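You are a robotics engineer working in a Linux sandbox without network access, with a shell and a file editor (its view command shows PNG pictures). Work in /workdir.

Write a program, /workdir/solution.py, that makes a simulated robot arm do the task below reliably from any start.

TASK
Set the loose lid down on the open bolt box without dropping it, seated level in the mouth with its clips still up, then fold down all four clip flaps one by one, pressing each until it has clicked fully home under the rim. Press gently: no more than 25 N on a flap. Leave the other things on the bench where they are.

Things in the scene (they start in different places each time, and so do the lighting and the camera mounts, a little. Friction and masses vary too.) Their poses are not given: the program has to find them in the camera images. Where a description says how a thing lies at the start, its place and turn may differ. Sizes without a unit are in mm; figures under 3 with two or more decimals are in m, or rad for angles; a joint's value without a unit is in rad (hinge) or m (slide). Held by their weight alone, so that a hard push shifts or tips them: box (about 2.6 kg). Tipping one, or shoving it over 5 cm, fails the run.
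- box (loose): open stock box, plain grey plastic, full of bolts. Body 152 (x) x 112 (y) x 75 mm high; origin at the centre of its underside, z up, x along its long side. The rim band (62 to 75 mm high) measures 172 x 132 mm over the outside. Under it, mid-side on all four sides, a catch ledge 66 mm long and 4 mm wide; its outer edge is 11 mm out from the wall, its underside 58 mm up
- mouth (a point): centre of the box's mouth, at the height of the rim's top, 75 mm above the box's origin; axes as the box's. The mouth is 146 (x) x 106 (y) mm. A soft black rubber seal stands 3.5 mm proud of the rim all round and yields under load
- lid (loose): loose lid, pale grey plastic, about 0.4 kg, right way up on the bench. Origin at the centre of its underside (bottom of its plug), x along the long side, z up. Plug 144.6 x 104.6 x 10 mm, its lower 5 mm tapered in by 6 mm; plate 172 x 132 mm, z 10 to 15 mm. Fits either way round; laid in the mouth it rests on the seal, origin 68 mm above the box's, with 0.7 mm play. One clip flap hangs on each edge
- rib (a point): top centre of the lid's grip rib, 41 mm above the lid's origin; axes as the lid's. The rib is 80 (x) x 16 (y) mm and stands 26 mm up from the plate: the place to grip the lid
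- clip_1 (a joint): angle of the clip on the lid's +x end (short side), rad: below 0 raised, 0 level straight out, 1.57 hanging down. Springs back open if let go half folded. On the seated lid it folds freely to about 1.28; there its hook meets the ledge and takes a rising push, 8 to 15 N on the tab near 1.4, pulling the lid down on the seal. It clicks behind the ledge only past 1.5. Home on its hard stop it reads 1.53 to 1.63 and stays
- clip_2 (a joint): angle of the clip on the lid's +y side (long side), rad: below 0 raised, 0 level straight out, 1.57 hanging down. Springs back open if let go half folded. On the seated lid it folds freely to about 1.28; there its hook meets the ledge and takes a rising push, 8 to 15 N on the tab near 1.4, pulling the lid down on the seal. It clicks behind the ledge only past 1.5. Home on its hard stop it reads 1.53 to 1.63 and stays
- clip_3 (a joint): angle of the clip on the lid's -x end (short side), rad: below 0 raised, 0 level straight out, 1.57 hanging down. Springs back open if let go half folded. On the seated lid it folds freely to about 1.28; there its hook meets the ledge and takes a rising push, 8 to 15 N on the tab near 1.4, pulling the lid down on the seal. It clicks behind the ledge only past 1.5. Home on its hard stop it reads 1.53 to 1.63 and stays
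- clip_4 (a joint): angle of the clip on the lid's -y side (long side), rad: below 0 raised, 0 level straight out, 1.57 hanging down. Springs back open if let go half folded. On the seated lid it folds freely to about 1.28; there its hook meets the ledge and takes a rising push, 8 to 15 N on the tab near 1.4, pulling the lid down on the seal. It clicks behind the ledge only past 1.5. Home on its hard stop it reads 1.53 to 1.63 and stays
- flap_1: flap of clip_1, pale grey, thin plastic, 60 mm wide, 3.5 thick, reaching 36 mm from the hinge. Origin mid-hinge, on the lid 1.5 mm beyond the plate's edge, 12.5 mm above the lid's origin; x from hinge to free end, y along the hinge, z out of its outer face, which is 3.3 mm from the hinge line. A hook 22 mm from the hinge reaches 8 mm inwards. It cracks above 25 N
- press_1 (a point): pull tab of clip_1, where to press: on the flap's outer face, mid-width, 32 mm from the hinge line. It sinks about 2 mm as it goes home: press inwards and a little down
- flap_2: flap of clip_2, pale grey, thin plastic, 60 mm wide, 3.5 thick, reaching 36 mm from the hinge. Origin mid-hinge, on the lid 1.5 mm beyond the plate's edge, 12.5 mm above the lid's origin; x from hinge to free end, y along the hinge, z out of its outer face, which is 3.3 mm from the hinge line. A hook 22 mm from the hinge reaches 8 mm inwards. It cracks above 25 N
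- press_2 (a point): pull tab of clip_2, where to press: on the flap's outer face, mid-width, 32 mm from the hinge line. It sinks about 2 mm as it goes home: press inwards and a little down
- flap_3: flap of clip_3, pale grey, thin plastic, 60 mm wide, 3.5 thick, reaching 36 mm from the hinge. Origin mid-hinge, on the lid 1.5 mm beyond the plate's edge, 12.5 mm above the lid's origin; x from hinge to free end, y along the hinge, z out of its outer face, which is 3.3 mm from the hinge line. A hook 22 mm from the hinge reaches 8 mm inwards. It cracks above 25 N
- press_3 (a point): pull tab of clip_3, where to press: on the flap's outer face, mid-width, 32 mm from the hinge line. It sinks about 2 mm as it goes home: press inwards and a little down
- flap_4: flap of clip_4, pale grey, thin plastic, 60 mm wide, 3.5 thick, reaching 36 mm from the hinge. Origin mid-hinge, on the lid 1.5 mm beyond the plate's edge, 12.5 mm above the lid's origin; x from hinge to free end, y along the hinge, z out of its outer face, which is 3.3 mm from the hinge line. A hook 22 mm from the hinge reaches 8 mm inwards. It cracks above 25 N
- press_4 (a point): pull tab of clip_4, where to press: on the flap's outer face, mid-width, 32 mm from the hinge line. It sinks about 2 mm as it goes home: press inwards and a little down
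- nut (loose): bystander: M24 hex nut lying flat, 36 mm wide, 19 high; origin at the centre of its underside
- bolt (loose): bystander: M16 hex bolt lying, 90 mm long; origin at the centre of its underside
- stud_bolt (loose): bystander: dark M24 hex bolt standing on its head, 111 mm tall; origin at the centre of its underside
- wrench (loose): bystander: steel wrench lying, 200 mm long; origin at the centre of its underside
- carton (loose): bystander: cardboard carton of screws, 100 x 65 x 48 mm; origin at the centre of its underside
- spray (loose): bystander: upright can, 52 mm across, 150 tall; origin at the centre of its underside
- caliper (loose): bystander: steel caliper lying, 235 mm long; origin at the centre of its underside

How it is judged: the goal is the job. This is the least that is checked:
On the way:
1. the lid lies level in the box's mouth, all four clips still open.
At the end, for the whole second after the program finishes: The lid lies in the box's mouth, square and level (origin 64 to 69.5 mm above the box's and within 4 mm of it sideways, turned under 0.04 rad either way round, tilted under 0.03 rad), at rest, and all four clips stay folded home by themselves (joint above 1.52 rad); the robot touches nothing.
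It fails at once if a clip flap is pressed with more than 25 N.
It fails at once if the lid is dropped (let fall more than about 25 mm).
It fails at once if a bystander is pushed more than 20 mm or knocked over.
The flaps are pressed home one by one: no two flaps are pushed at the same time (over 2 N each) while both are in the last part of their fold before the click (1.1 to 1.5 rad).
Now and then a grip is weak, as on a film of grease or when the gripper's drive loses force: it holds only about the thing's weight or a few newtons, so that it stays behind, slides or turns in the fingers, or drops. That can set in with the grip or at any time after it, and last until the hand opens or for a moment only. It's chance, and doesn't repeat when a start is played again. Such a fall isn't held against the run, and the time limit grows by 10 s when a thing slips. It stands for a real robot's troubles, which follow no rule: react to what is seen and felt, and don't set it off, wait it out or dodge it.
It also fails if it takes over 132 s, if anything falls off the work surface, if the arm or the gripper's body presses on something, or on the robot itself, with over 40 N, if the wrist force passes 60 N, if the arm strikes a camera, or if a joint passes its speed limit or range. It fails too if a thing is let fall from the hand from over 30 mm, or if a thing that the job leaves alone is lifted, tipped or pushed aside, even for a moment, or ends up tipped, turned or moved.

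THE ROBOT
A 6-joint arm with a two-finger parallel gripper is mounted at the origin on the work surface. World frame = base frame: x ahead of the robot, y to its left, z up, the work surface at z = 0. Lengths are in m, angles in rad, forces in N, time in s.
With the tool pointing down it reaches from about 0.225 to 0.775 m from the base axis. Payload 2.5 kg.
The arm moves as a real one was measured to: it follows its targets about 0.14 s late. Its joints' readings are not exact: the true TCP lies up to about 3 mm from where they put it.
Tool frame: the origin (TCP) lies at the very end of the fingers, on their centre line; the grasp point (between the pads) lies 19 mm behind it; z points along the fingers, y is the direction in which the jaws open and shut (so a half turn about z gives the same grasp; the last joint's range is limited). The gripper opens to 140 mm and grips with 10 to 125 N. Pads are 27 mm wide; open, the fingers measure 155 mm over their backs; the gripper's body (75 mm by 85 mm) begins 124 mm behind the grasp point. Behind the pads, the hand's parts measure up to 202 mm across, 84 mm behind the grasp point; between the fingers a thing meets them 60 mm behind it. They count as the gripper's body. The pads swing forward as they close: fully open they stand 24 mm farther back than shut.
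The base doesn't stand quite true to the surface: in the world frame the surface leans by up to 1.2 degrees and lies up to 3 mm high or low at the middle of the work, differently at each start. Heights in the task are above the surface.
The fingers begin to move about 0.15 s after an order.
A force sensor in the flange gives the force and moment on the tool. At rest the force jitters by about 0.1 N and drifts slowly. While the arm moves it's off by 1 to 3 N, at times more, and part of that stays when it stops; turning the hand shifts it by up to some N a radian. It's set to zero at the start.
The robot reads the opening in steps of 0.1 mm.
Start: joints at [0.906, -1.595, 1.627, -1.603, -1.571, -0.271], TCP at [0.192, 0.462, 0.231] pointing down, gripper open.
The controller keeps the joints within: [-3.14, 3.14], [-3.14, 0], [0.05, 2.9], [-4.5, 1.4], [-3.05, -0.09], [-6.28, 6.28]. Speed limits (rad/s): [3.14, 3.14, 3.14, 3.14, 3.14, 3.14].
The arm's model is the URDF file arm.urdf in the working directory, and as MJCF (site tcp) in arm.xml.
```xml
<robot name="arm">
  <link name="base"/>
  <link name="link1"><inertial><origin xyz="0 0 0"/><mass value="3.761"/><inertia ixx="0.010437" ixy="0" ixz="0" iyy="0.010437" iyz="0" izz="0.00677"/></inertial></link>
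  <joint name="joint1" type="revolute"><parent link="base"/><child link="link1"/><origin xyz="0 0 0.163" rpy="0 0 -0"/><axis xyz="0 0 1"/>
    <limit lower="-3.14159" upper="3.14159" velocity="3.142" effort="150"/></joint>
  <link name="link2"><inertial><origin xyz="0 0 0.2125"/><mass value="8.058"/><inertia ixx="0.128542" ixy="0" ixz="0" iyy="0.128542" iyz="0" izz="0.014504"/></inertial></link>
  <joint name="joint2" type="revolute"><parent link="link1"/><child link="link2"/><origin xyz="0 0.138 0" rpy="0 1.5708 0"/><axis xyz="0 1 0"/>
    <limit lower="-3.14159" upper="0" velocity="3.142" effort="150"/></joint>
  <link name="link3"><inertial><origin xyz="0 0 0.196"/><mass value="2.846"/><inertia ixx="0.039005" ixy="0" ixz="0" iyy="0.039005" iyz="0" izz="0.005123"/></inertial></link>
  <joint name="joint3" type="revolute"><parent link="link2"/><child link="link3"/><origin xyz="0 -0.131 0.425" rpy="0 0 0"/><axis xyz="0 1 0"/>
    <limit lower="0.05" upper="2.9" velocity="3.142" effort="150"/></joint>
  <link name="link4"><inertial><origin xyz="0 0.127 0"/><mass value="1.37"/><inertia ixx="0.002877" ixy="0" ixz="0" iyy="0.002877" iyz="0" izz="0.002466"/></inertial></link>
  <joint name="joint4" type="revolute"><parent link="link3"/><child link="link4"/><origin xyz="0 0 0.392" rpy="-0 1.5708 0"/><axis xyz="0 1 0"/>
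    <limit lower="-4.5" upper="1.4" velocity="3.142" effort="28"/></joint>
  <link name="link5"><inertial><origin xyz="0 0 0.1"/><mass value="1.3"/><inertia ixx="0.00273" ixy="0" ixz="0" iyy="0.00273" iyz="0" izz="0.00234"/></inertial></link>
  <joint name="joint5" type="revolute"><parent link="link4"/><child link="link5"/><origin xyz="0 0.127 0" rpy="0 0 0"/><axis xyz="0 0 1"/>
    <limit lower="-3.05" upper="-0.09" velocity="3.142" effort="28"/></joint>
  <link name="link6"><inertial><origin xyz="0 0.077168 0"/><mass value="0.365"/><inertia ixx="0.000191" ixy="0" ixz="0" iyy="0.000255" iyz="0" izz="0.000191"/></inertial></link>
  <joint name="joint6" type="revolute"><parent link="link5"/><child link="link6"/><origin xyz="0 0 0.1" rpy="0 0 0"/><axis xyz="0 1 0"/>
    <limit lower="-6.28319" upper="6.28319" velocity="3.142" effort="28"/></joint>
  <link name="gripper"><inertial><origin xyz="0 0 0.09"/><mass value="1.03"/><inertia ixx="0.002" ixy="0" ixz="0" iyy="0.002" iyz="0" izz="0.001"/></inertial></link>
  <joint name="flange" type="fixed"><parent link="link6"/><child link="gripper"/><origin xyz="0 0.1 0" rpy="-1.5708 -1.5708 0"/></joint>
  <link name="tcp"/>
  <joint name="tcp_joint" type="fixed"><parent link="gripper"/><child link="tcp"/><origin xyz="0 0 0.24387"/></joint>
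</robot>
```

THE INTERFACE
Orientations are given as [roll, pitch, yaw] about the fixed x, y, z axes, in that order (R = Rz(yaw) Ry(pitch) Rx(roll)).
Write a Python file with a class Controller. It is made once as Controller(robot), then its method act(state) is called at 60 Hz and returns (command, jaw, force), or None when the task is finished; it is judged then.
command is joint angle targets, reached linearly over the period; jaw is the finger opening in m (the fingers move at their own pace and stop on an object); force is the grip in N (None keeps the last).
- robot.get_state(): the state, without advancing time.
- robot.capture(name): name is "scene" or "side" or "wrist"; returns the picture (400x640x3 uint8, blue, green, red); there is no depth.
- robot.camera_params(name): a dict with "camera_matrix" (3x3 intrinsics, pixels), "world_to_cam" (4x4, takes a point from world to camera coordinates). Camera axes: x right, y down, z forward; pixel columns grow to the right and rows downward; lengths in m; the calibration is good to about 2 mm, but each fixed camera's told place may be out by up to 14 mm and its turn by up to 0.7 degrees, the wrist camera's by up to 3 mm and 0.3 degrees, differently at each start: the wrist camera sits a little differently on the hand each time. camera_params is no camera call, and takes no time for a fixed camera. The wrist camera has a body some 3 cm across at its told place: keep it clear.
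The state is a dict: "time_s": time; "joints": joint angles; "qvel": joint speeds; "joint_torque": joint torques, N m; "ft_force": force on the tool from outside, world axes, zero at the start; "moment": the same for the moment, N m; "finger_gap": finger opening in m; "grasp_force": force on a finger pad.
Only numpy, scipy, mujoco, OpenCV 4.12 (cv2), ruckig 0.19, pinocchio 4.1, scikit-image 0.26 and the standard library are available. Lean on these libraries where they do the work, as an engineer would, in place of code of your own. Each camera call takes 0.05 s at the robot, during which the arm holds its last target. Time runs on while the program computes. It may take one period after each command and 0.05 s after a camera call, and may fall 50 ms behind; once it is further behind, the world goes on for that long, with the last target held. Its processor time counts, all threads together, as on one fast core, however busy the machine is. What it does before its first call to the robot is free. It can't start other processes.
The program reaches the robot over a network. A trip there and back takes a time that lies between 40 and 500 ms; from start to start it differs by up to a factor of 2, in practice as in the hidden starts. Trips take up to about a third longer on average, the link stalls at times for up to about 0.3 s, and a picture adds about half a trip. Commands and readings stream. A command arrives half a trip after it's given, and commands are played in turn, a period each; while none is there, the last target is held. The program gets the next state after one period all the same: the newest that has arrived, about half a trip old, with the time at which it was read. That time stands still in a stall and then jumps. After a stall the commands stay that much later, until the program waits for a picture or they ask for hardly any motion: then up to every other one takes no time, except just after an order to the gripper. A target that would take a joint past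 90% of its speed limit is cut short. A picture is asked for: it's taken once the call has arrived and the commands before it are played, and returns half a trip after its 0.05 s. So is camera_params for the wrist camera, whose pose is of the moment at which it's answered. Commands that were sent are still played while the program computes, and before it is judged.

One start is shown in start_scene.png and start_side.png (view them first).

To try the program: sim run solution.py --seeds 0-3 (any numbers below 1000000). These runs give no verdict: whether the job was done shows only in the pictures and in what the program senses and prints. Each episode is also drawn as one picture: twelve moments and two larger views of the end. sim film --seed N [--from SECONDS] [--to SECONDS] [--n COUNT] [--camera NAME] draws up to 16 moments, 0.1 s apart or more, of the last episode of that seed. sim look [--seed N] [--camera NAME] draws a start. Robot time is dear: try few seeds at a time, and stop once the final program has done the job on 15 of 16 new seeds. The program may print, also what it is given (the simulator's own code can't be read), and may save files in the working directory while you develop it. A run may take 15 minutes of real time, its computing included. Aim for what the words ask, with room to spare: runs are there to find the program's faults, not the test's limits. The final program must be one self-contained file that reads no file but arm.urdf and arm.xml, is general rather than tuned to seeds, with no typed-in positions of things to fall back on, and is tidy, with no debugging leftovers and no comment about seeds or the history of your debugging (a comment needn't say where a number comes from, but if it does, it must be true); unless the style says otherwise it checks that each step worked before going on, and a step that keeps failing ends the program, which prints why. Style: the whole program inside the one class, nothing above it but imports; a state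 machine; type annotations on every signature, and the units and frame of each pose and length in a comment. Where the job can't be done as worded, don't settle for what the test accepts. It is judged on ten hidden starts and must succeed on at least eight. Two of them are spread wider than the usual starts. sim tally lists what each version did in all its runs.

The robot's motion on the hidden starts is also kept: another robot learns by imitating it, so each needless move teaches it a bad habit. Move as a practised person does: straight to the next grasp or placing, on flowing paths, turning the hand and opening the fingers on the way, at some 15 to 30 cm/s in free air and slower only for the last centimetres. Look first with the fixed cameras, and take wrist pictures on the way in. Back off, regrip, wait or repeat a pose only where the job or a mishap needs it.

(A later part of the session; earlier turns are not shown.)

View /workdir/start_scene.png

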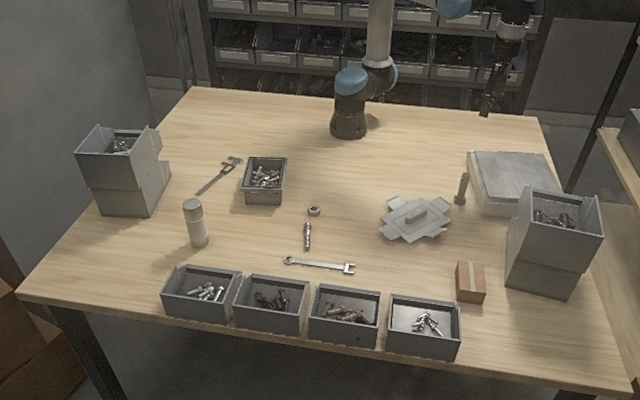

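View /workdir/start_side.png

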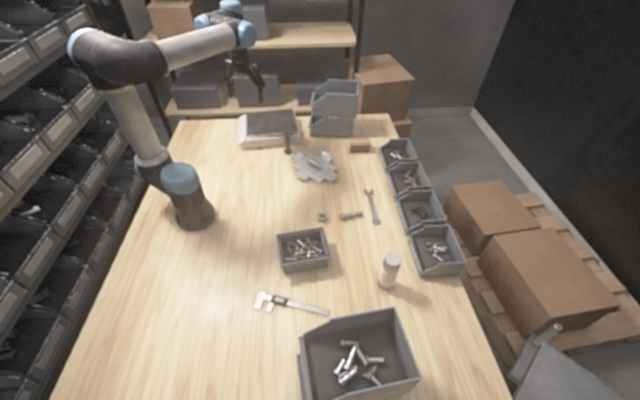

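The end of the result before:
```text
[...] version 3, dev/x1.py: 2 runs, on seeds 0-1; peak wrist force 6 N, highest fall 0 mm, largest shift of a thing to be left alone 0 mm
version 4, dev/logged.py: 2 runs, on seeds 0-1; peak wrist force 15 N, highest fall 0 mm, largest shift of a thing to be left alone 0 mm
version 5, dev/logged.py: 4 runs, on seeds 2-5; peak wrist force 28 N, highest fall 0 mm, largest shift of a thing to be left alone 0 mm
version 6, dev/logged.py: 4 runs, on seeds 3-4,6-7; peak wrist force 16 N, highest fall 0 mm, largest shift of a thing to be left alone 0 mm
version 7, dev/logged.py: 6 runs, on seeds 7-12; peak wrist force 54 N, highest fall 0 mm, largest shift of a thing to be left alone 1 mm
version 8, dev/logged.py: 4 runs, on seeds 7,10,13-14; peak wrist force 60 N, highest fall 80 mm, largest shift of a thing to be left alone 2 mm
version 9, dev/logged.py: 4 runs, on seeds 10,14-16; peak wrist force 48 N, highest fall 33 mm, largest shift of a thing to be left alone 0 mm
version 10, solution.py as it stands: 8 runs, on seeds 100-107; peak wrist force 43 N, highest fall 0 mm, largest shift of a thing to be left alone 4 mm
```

```bash
cd /workdir && sed -n 285,560p solution.py
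```

View /workdir/pics/part_1_103.png

View /workdir/pics/film_50_103.png

```text
        print("Done: the lid is seated and all four clips are home.")
        return "end"

    def state_search(self) -> State:
        """After a mishap, find the lid however it lies, from high above."""
        unseen = "the lid cannot be found"
        self.jaw = self.JAW_READY
        if self.setbacks.get(unseen):
            views = [self.fixed_view(name) for name in ("scene", "side")]
            _, spot = max((self.match([view], "lid", *self.BENCH) for view in views), key=itemgetter(0))
            self.lid = self.pose(*spot[:2], 0)
        guess = self.pose(*self.lid[:2, 3], 0.045, yaw=self.target[5])  # m, world: between bench and box top
        over = self.aim(self.within_reach(guess @ self.pose(-0.05, 0, 0.24)))  # m from the guess, hand axes
        yield from self.wait(0.2)
        yield from self.move(*self.rise_to(0.14), (over, self.FAST))
        image, hand = yield from self.look()
        lid, matched = max((self.find_lid(image, hand, guess @ self.pose(0, 0, 0, yaw=yaw),
                                          [0.1, 0.1, 0.05, tilt, tilt, 0.5])
                            for yaw in np.arange(4) * np.pi / 4 for tilt in (0.1, 0.4, 0.7)), key=itemgetter(1))
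        if matched < 4.5:
            return self.retry(unseen, "search")
        self.lid = lid
        return "fold" if self.is_seated(lid) else "grasp"

    # ------------------------------------------------------------ felt motions

    def convey(self, motion: Iterator[None]) -> Generator[None, None, bool]:
        """Run a motion with the lid in hand; stop and return False if the lid is lost."""
        for _ in motion:
            yield
            if not self.holding():
                yield from self.brake()
                return False
            self.lid = self.hand() @ self.held
        return True

    def press(self, motion: Iterator[None], hinge: Array) -> Generator[None, None, float | None]:
        """Run a motion against a clip until it has clicked and is felt on its stop.

        The push rises over the ledge, falls away at the click and rises again at the
        stop. Returns how far out from the hinge (m) the fingertips then were, or None.
        """
        to_hinge = np.linalg.inv(hinge)
        zero, trough = self.force(), np.inf
        for _ in motion:
            yield
            out, _, up = (to_hinge @ self.hand())[:3, 3] - [self.PAD_HALF_WIDTH, 0, 0]
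            if up > -0.012 or out < -0.03:  # still on the way: no load yet
                zero = np.mean(self.forces, axis=0)
                continue
            load = self.force() - zero
            push = load @ hinge[:3, 0]  # N
            if out < self.FLAP_FACE + 0.005:  # past the top of the ledge's push
                trough = min(trough, push)
            if push - trough > self.STOP_RISE:
                return out
            if np.linalg.norm(load) > self.PRESS_LIMIT:
                break
        return None

    # ---------------------------------------------------------------- geometry

    @staticmethod
    def pose(x: float, y: float, z: float, roll: float = 0.0, pitch: float = 0.0, yaw: float = 0.0) -> Array:
        """Pose from a place (m) and angles (rad), in whichever frame they are given."""
        pose = np.eye(4)
        pose[:3, :3] = Rotation.from_euler("xyz", [roll, pitch, yaw]).as_matrix()
        pose[:3, 3] = x, y, z
        return pose

    def aim(self, hand: Array) -> Array:
        """Target for a hand pose, its yaw unwrapped to lie near the present one."""
        target = np.r_[hand[:3, 3], Rotation.from_matrix(hand[:3, :3]).as_euler("xyz")]
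        target[5] = np.unwrap([self.target[5], target[5]])[1]
        return target

    def turn_for(self, pose: Array) -> float:
        """Cost (rad) of turning the hand to a pose; ties go to the unwound wrist."""
        yaw = self.aim(pose)[5]
        return abs(yaw - self.target[5]) + 0.05 * abs(yaw)

    def facing(self, pose: Array) -> Array:
        """The pose, or it turned half round its z: whichever the hand turns less for."""
        return min(pose, pose @ self.pose(0, 0, 0, yaw=np.pi), key=self.turn_for)

    def within_reach(self, hand: Array) -> Array:
        """The hand pose, leaned towards the base about the TCP if the arm would be at full stretch."""
        # m: TCP to wrist, shoulder height, the wrist's sideways and forward offsets, bent arm's span.
        length, shoulder, sideways, link, arm = 0.344, 0.163, 0.134, 0.100, 0.800
        wrist = hand[:3, 3] + length * hand[:3, 2]  # m, world
        radius = np.linalg.norm(wrist[:2])
        excess = radius - np.hypot(np.sqrt(arm ** 2 - (wrist[2] - shoulder) ** 2) + link, sideways)
        lean = Rotation.from_rotvec(np.cross(wrist / radius, [0, 0, 1]) * max(0.0, excess) / length)
        leaned = hand.copy()
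        leaned[:3, :3] = lean.as_matrix() @ hand[:3, :3]
        return leaned

    def is_seated(self, lid: Array) -> bool:
        """Whether a measured lid pose is the seated one, as far as the camera can tell."""
        local = np.linalg.inv(self.box) @ lid  # m, box frame
        return bool(np.linalg.norm(local[:2, 3]) < 0.006 and -0.006 < local[2, 3] - self.SEAT_Z < 0.0035
                    and np.linalg.norm(local[:2, 2]) < 0.045 and abs(local[1, 0]) < 0.04)

    def hinge(self, lid: Array, clip: int) -> Array:
        """Pose of a clip's mid-hinge, in the frame `lid` is given in: x straight out, z as the lid's."""
        out = self.PLATE[clip % 2] + self.HINGE_OUT  # m from the lid's centre
        return lid @ self.pose(0, 0, self.HINGE_Z, yaw=clip * np.pi / 2) @ self.pose(out, 0, 0)

    # ------------------------------------------------------------------ motion

    def kinematics(self, joints: Array) -> Array:
        """Hand pose at the given joint angles (rad)."""
        self.data.qpos[:] = joints
        mujoco.mj_kinematics(self.model, self.data)
        hand = np.eye(4)
        hand[:3, :3] = self.data.site_xmat[0].reshape(3, 3) * [1, -1, -1]
        hand[:3, 3] = self.data.site_xpos[0]
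        return hand

    def hand(self) -> Array:
        """Hand pose by the newest joint readings."""
        return self.kinematics(self.state["joints"])

    def force(self) -> Array:
        """Force on the tool, N, world axes, lightly smoothed and not tared."""
        return np.mean(self.forces[-3:], axis=0)

    def holding(self) -> bool:
        return 0.010 < self.state["finger_gap"] < 0.022  # m; the rib is 0.016 thick

    def command(self, target: Array) -> None:
        """Set the joint command for a target close to the last one."""
        goal = self.pose(*target)
        jacobian = np.zeros((6, 6))
        for _ in range(3):
            hand = self.kinematics(self.joints)
            mujoco.mj_comPos(self.model, self.data)
            mujoco.mj_jacSite(self.model, self.data, jacobian[:3], jacobian[3:], 0)
            turn = 0.5 * np.cross(hand[:3, :3].T, goal[:3, :3].T).sum(axis=0)
            error = np.r_[goal[:3, 3] - hand[:3, 3], turn]
            self.joints = self.joints + np.linalg.solve(
                jacobian.T @ jacobian + 1e-4 * np.eye(6), jacobian.T @ error)
        self.step, self.target = target - self.target, target

    def rise_to(self, height: float) -> list[tuple[Array, float]]:
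        """Legs that take the fingers off what they touch and straight up to a world height (m)."""
        clear, self.backoff = self.target + self.backoff, np.zeros(6)
        if clear[2] > height:
            return []
        return [(clear, self.NEAR), (clear + (height - clear[2]) * self.UP, self.FAST)]

    def move(self, *legs: tuple[Array, float], blend: float = 0.4) -> Iterator[None]:
        """Follow (target, speed in m/s) legs, blended into each other over `blend` s."""
        points = np.array([self.target] + [target for target, _ in legs])
        steps = np.diff(points, axis=0)
        spans = np.maximum(np.linalg.norm(steps[:, :3], axis=1) / [speed for _, speed in legs],
                           np.linalg.norm(steps[:, 3:], axis=1) / self.TURN)
        times = np.r_[0, np.cumsum(spans + 1e-6)]
        ticks = np.arange(-blend / 2, times[-1] + blend / 2 + self.PERIOD, self.PERIOD)
        path = np.column_stack([np.interp(ticks, times, column) for column in points.T])
        window = np.hanning(int(blend / self.PERIOD) | 1)
        for target in convolve1d(path, window / window.sum(), axis=0, mode="nearest"):
            self.command(target)
            yield

    def creep(self, way: Array, lead: float, length: float) -> Iterator[None]:
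        """Advance along `way` (a target's step per m) for at most `length` m.

        The command never leads the reported position by more than `lead` m. That
        bounds the force on a stiff obstacle, however late the readings come.
        """
        start, sent = self.target, 0.0
        for _ in self.wait(12.0):
            reached = (self.hand()[:3, 3] - start[:3]) @ way[:3] / (way[:3] @ way[:3])
            if reached > length:
                return
            sent += max(0.0, reached + lead - sent) * 0.2
            self.command(start + sent * way)
            yield

    def brake(self) -> Iterator[None]:
        """Come smoothly to rest from the present speed, at about 1.5 m/s^2."""
        step = self.step
        periods = int(np.linalg.norm(step[:3]) / (1.5 * self.PERIOD ** 2))
        for share in np.linspace(1, 0, periods + 2)[1:]:
            self.command(self.target + share * step)
            yield

    def settle(self) -> Iterator[None]:
        """Hold until the readings show the hand at its target."""
        for _ in self.wait(2.0):
            if np.linalg.norm(self.hand()[:3, 3] - self.target[:3]) < 0.0012:
                return
            yield

    def wait(self, seconds: float) -> Iterator[None]:
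        for _ in range(round(seconds / self.PERIOD)):
            yield

    # ---------------------------------------------------------------- pictures

    def fixed_view(self, name: str) -> tuple[Array, Array]:
        """A fixed camera's picture, and the camera from the world frame."""
        params = self.robot.camera_params(name)
        return self.robot.capture(name), params["camera_matrix"] @ params["world_to_cam"][:3]

    def look(self) -> Generator[None, None, tuple[Array, Array]]:
        """A wrist picture once the arm has caught up, and the hand pose it was taken at."""
        yield from self.wait(0.15)
        image = self.robot.capture("wrist")
        self.state = self.robot.get_state()
        if self.jaw > 0:  # open, so empty
            self.unladen = self.state["ft_force"][2]
        return image, self.hand()

    @staticmethod
    def project(camera: Array, points: Array) -> Array:
        """Pixels of points (m) given in the camera's frame of reference."""
        rays = points @ camera[:, :3].T + camera[:, 3]
        return rays[..., :2] / rays[..., 2:]

    @staticmethod
    def warmth(image: Array) -> Array:
        """Log of red over blue: high on wood, lit or shaded, and near 0 on grey."""
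        return np.log((image[..., 2] + np.float32(4)) / (image[..., 0] + np.float32(4)))

    @staticmethod
    def brightness(image: Array) -> Array:
        return np.log(cv2.cvtColor(image, cv2.COLOR_BGR2GRAY) + np.float32(4))

    def paleness(self, image: Array) -> Array:
        """0 to 1: how much each pixel looks like the lid's pale grey plastic."""
        smooth = cv2.blur(image, (3, 3))
        warmth, light = self.warmth(smooth), self.brightness(smooth)
        wood = float(np.percentile(warmth[::4, ::4], 70))
        wood_light = float(np.median(light[::4, ::4][warmth[::4, ::4] > 0.7 * wood]))
        return np.clip(2 - 2.5 * warmth / wood, 0, 1) * np.clip((light - wood_light + 0.6) / 0.3, 0, 1)

    def darkness(self, image: Array) -> Array:
        """0 to 1: how much darker than the bench each pixel is, glints left out."""
        light = cv2.morphologyEx(self.brightness(image), cv2.MORPH_OPEN, np.ones((5, 5)))
        return np.clip((np.median(light) - light - 0.05) / 0.45, 0, 1)

    def brownness(self, image: Array) -> Array:
        """0 to 1: how much redder than the bench each pixel is, as cardboard is."""
        smooth = cv2.blur(image, (3, 3)) + np.float32(4)
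        red = np.log(smooth[..., 2] / smooth[..., 1])
        return np.clip((red - np.median(red) - 0.02) / 0.08, 0, 1)

    def cover(self, solids: list[Array]) -> Array:
        """1 where convex solids (corners in m, hand frame) lie in the wrist picture."""
        mask = np.zeros((400, 640), np.uint8)
        for corners in solids:
            cv2.fillConvexPoly(mask, cv2.convexHull(self.project(self.eye, corners).astype(np.int32)), 1)
        return mask

    def finger_mask(self) -> Array:
        """1 where the wrist picture shows the hand itself."""
        pad = self.state["finger_gap"] / 2  # m, hand y
        # Cross sections of one finger: half width in x, span in y, height; m, hand frame.
        pieces = [[(0.014, pad - 0.001, pad + 0.009, 0.0), (0.019, pad - 0.001, pad + 0.013, 0.07)],
                  [(0.013, pad - 0.001, pad + 0.027, 0.07), (0.013, 0.003, 0.047 + 0.3 * pad, 0.13)]]
        return self.cover([np.array([(x, sign * y, z) for half, *span, z in piece for x in (half, -half) for y in span])
                           for sign in (1, -1) for piece in pieces])

    def held_mask(self) -> Array:
        """1 where the wrist picture shows the gripped lid, its flaps raised or level."""
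        a, b = self.PLATE + 0.002
        solids = [(self.held, [(x, y, self.PLATE_TOP, 1) for x in (a, -a) for y in (b, -b)])]
        flap = [(x, y, z, 1) for x, z in ((0, 0), (0.038, 0), (0.036, 0.018), (0.028, 0.028))
                for y in (0.031, -0.031)]  # m, hinge frame
        solids += [(self.hinge(self.held, clip), flap) for clip in range(4)]
        return self.cover([np.array(corners) @ frame[:3].T for frame, corners in solids])

    # -------------------------------------------------------------- perception
```

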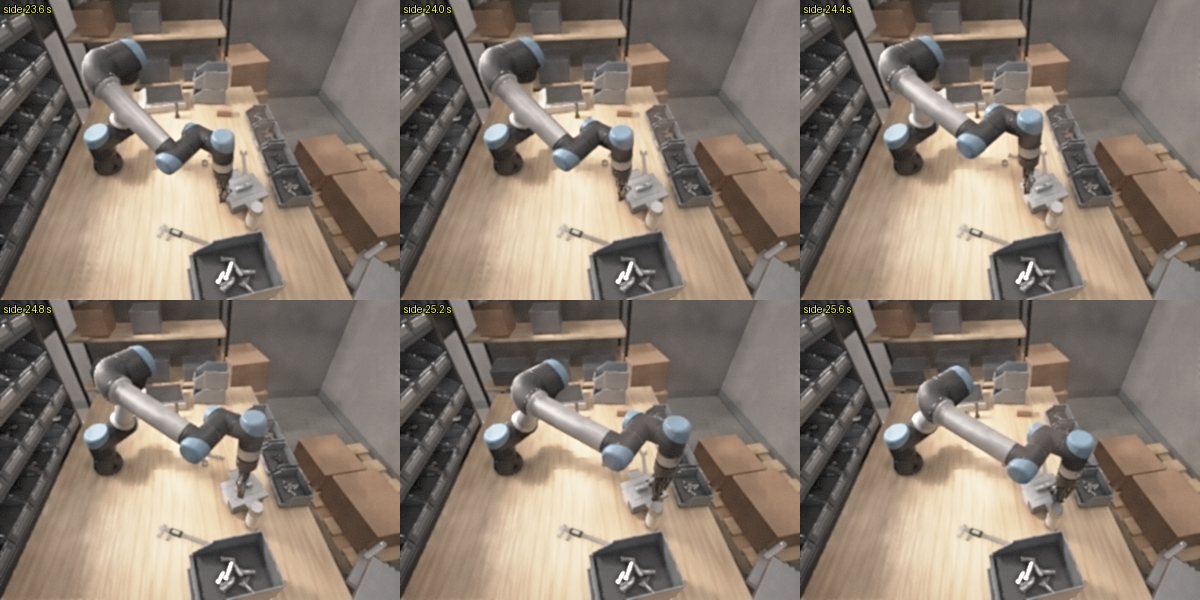

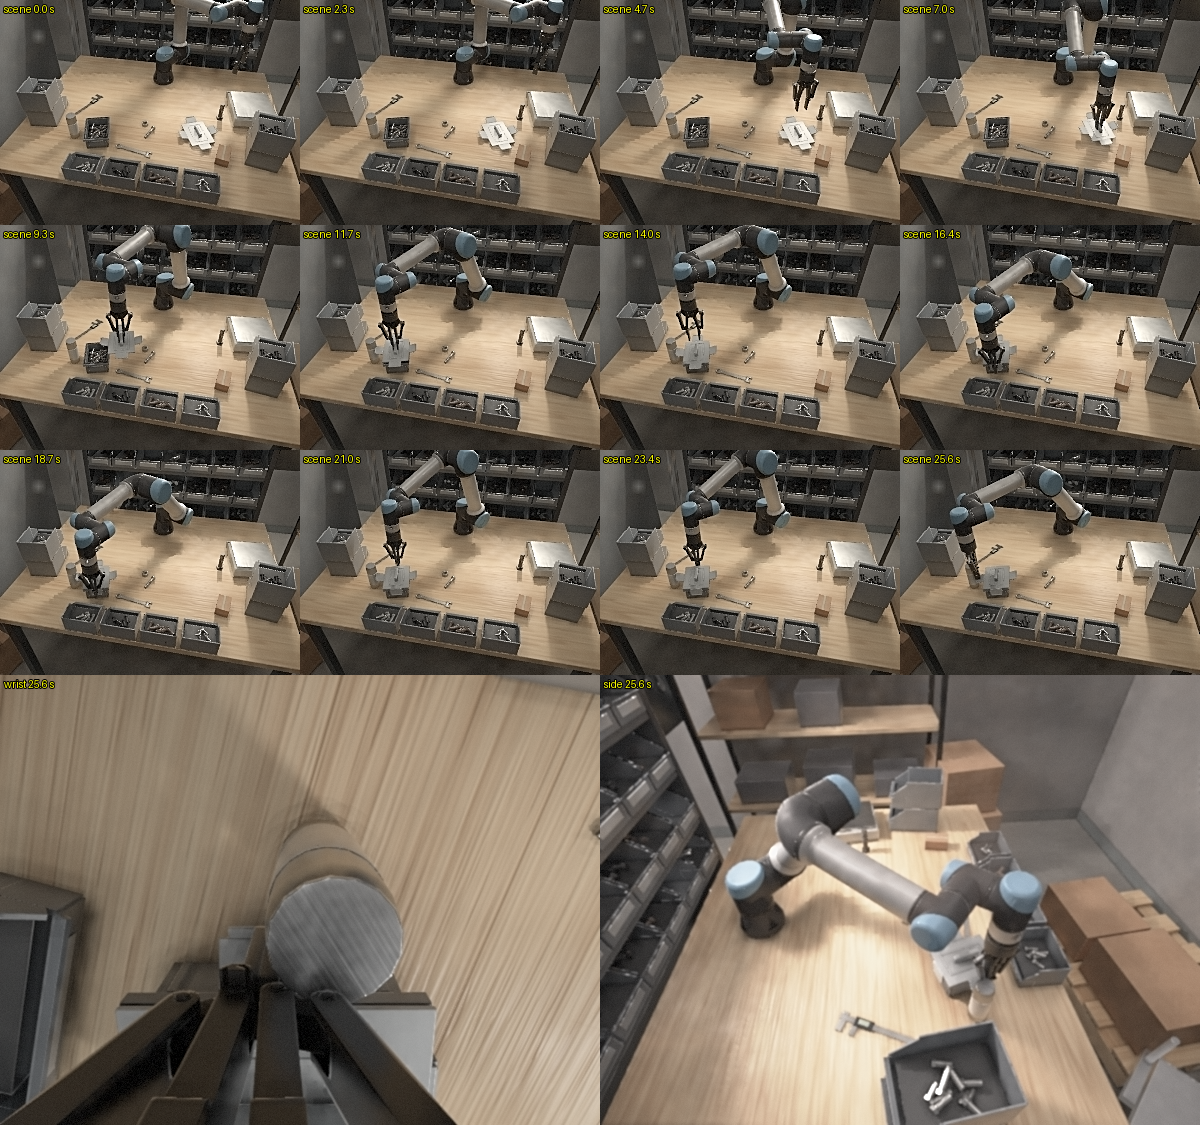

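```bash
cd /workdir && sim film --seed 103 --from 25.0 --to 25.65 --n 4 --camera wrist; sim look --help; time sim look --seed 103 --camera scene; cat > dev/e1.py <<'E'
exec(open('solution.py').read())
import pickle
np.set_printoptions(precision=4,suppress=True)
L=pickle.load(open('data/r_19424_661.pkl','rb'));print(L['eye'],L['lens'])
d=pickle.load(open('data/p0.pkl','rb'));print(d['wrist'][1]['camera_matrix'])
E
python dev/e1.py
```

```text
picture: /workdir/pics/part_2_103.png
usage: sim look [-h] [--seed SEED] [--camera CAMERA]

options:
  -h, --help       show this help message and exit
  --seed SEED
  --camera CAMERA
picture: /workdir/pics/look_5.png
[[ -78.9181 -428.4521 -302.9722   66.3633]
 [-466.4192    0.9731  -95.9981   60.7562]
 [  -0.2481   -0.0014   -0.9687    0.2375]] [ 0.0842 -0.0187  0.2236]
[[428.011    0.     313.6845]
 [  0.     428.011  208.7343]
 [  0.       0.       1.    ]]

real	0m0.730s
user	0m0.027s
sys	0m0.000s
```

View /workdir/pics/part_2_103.png

View /workdir/pics/look_5.png

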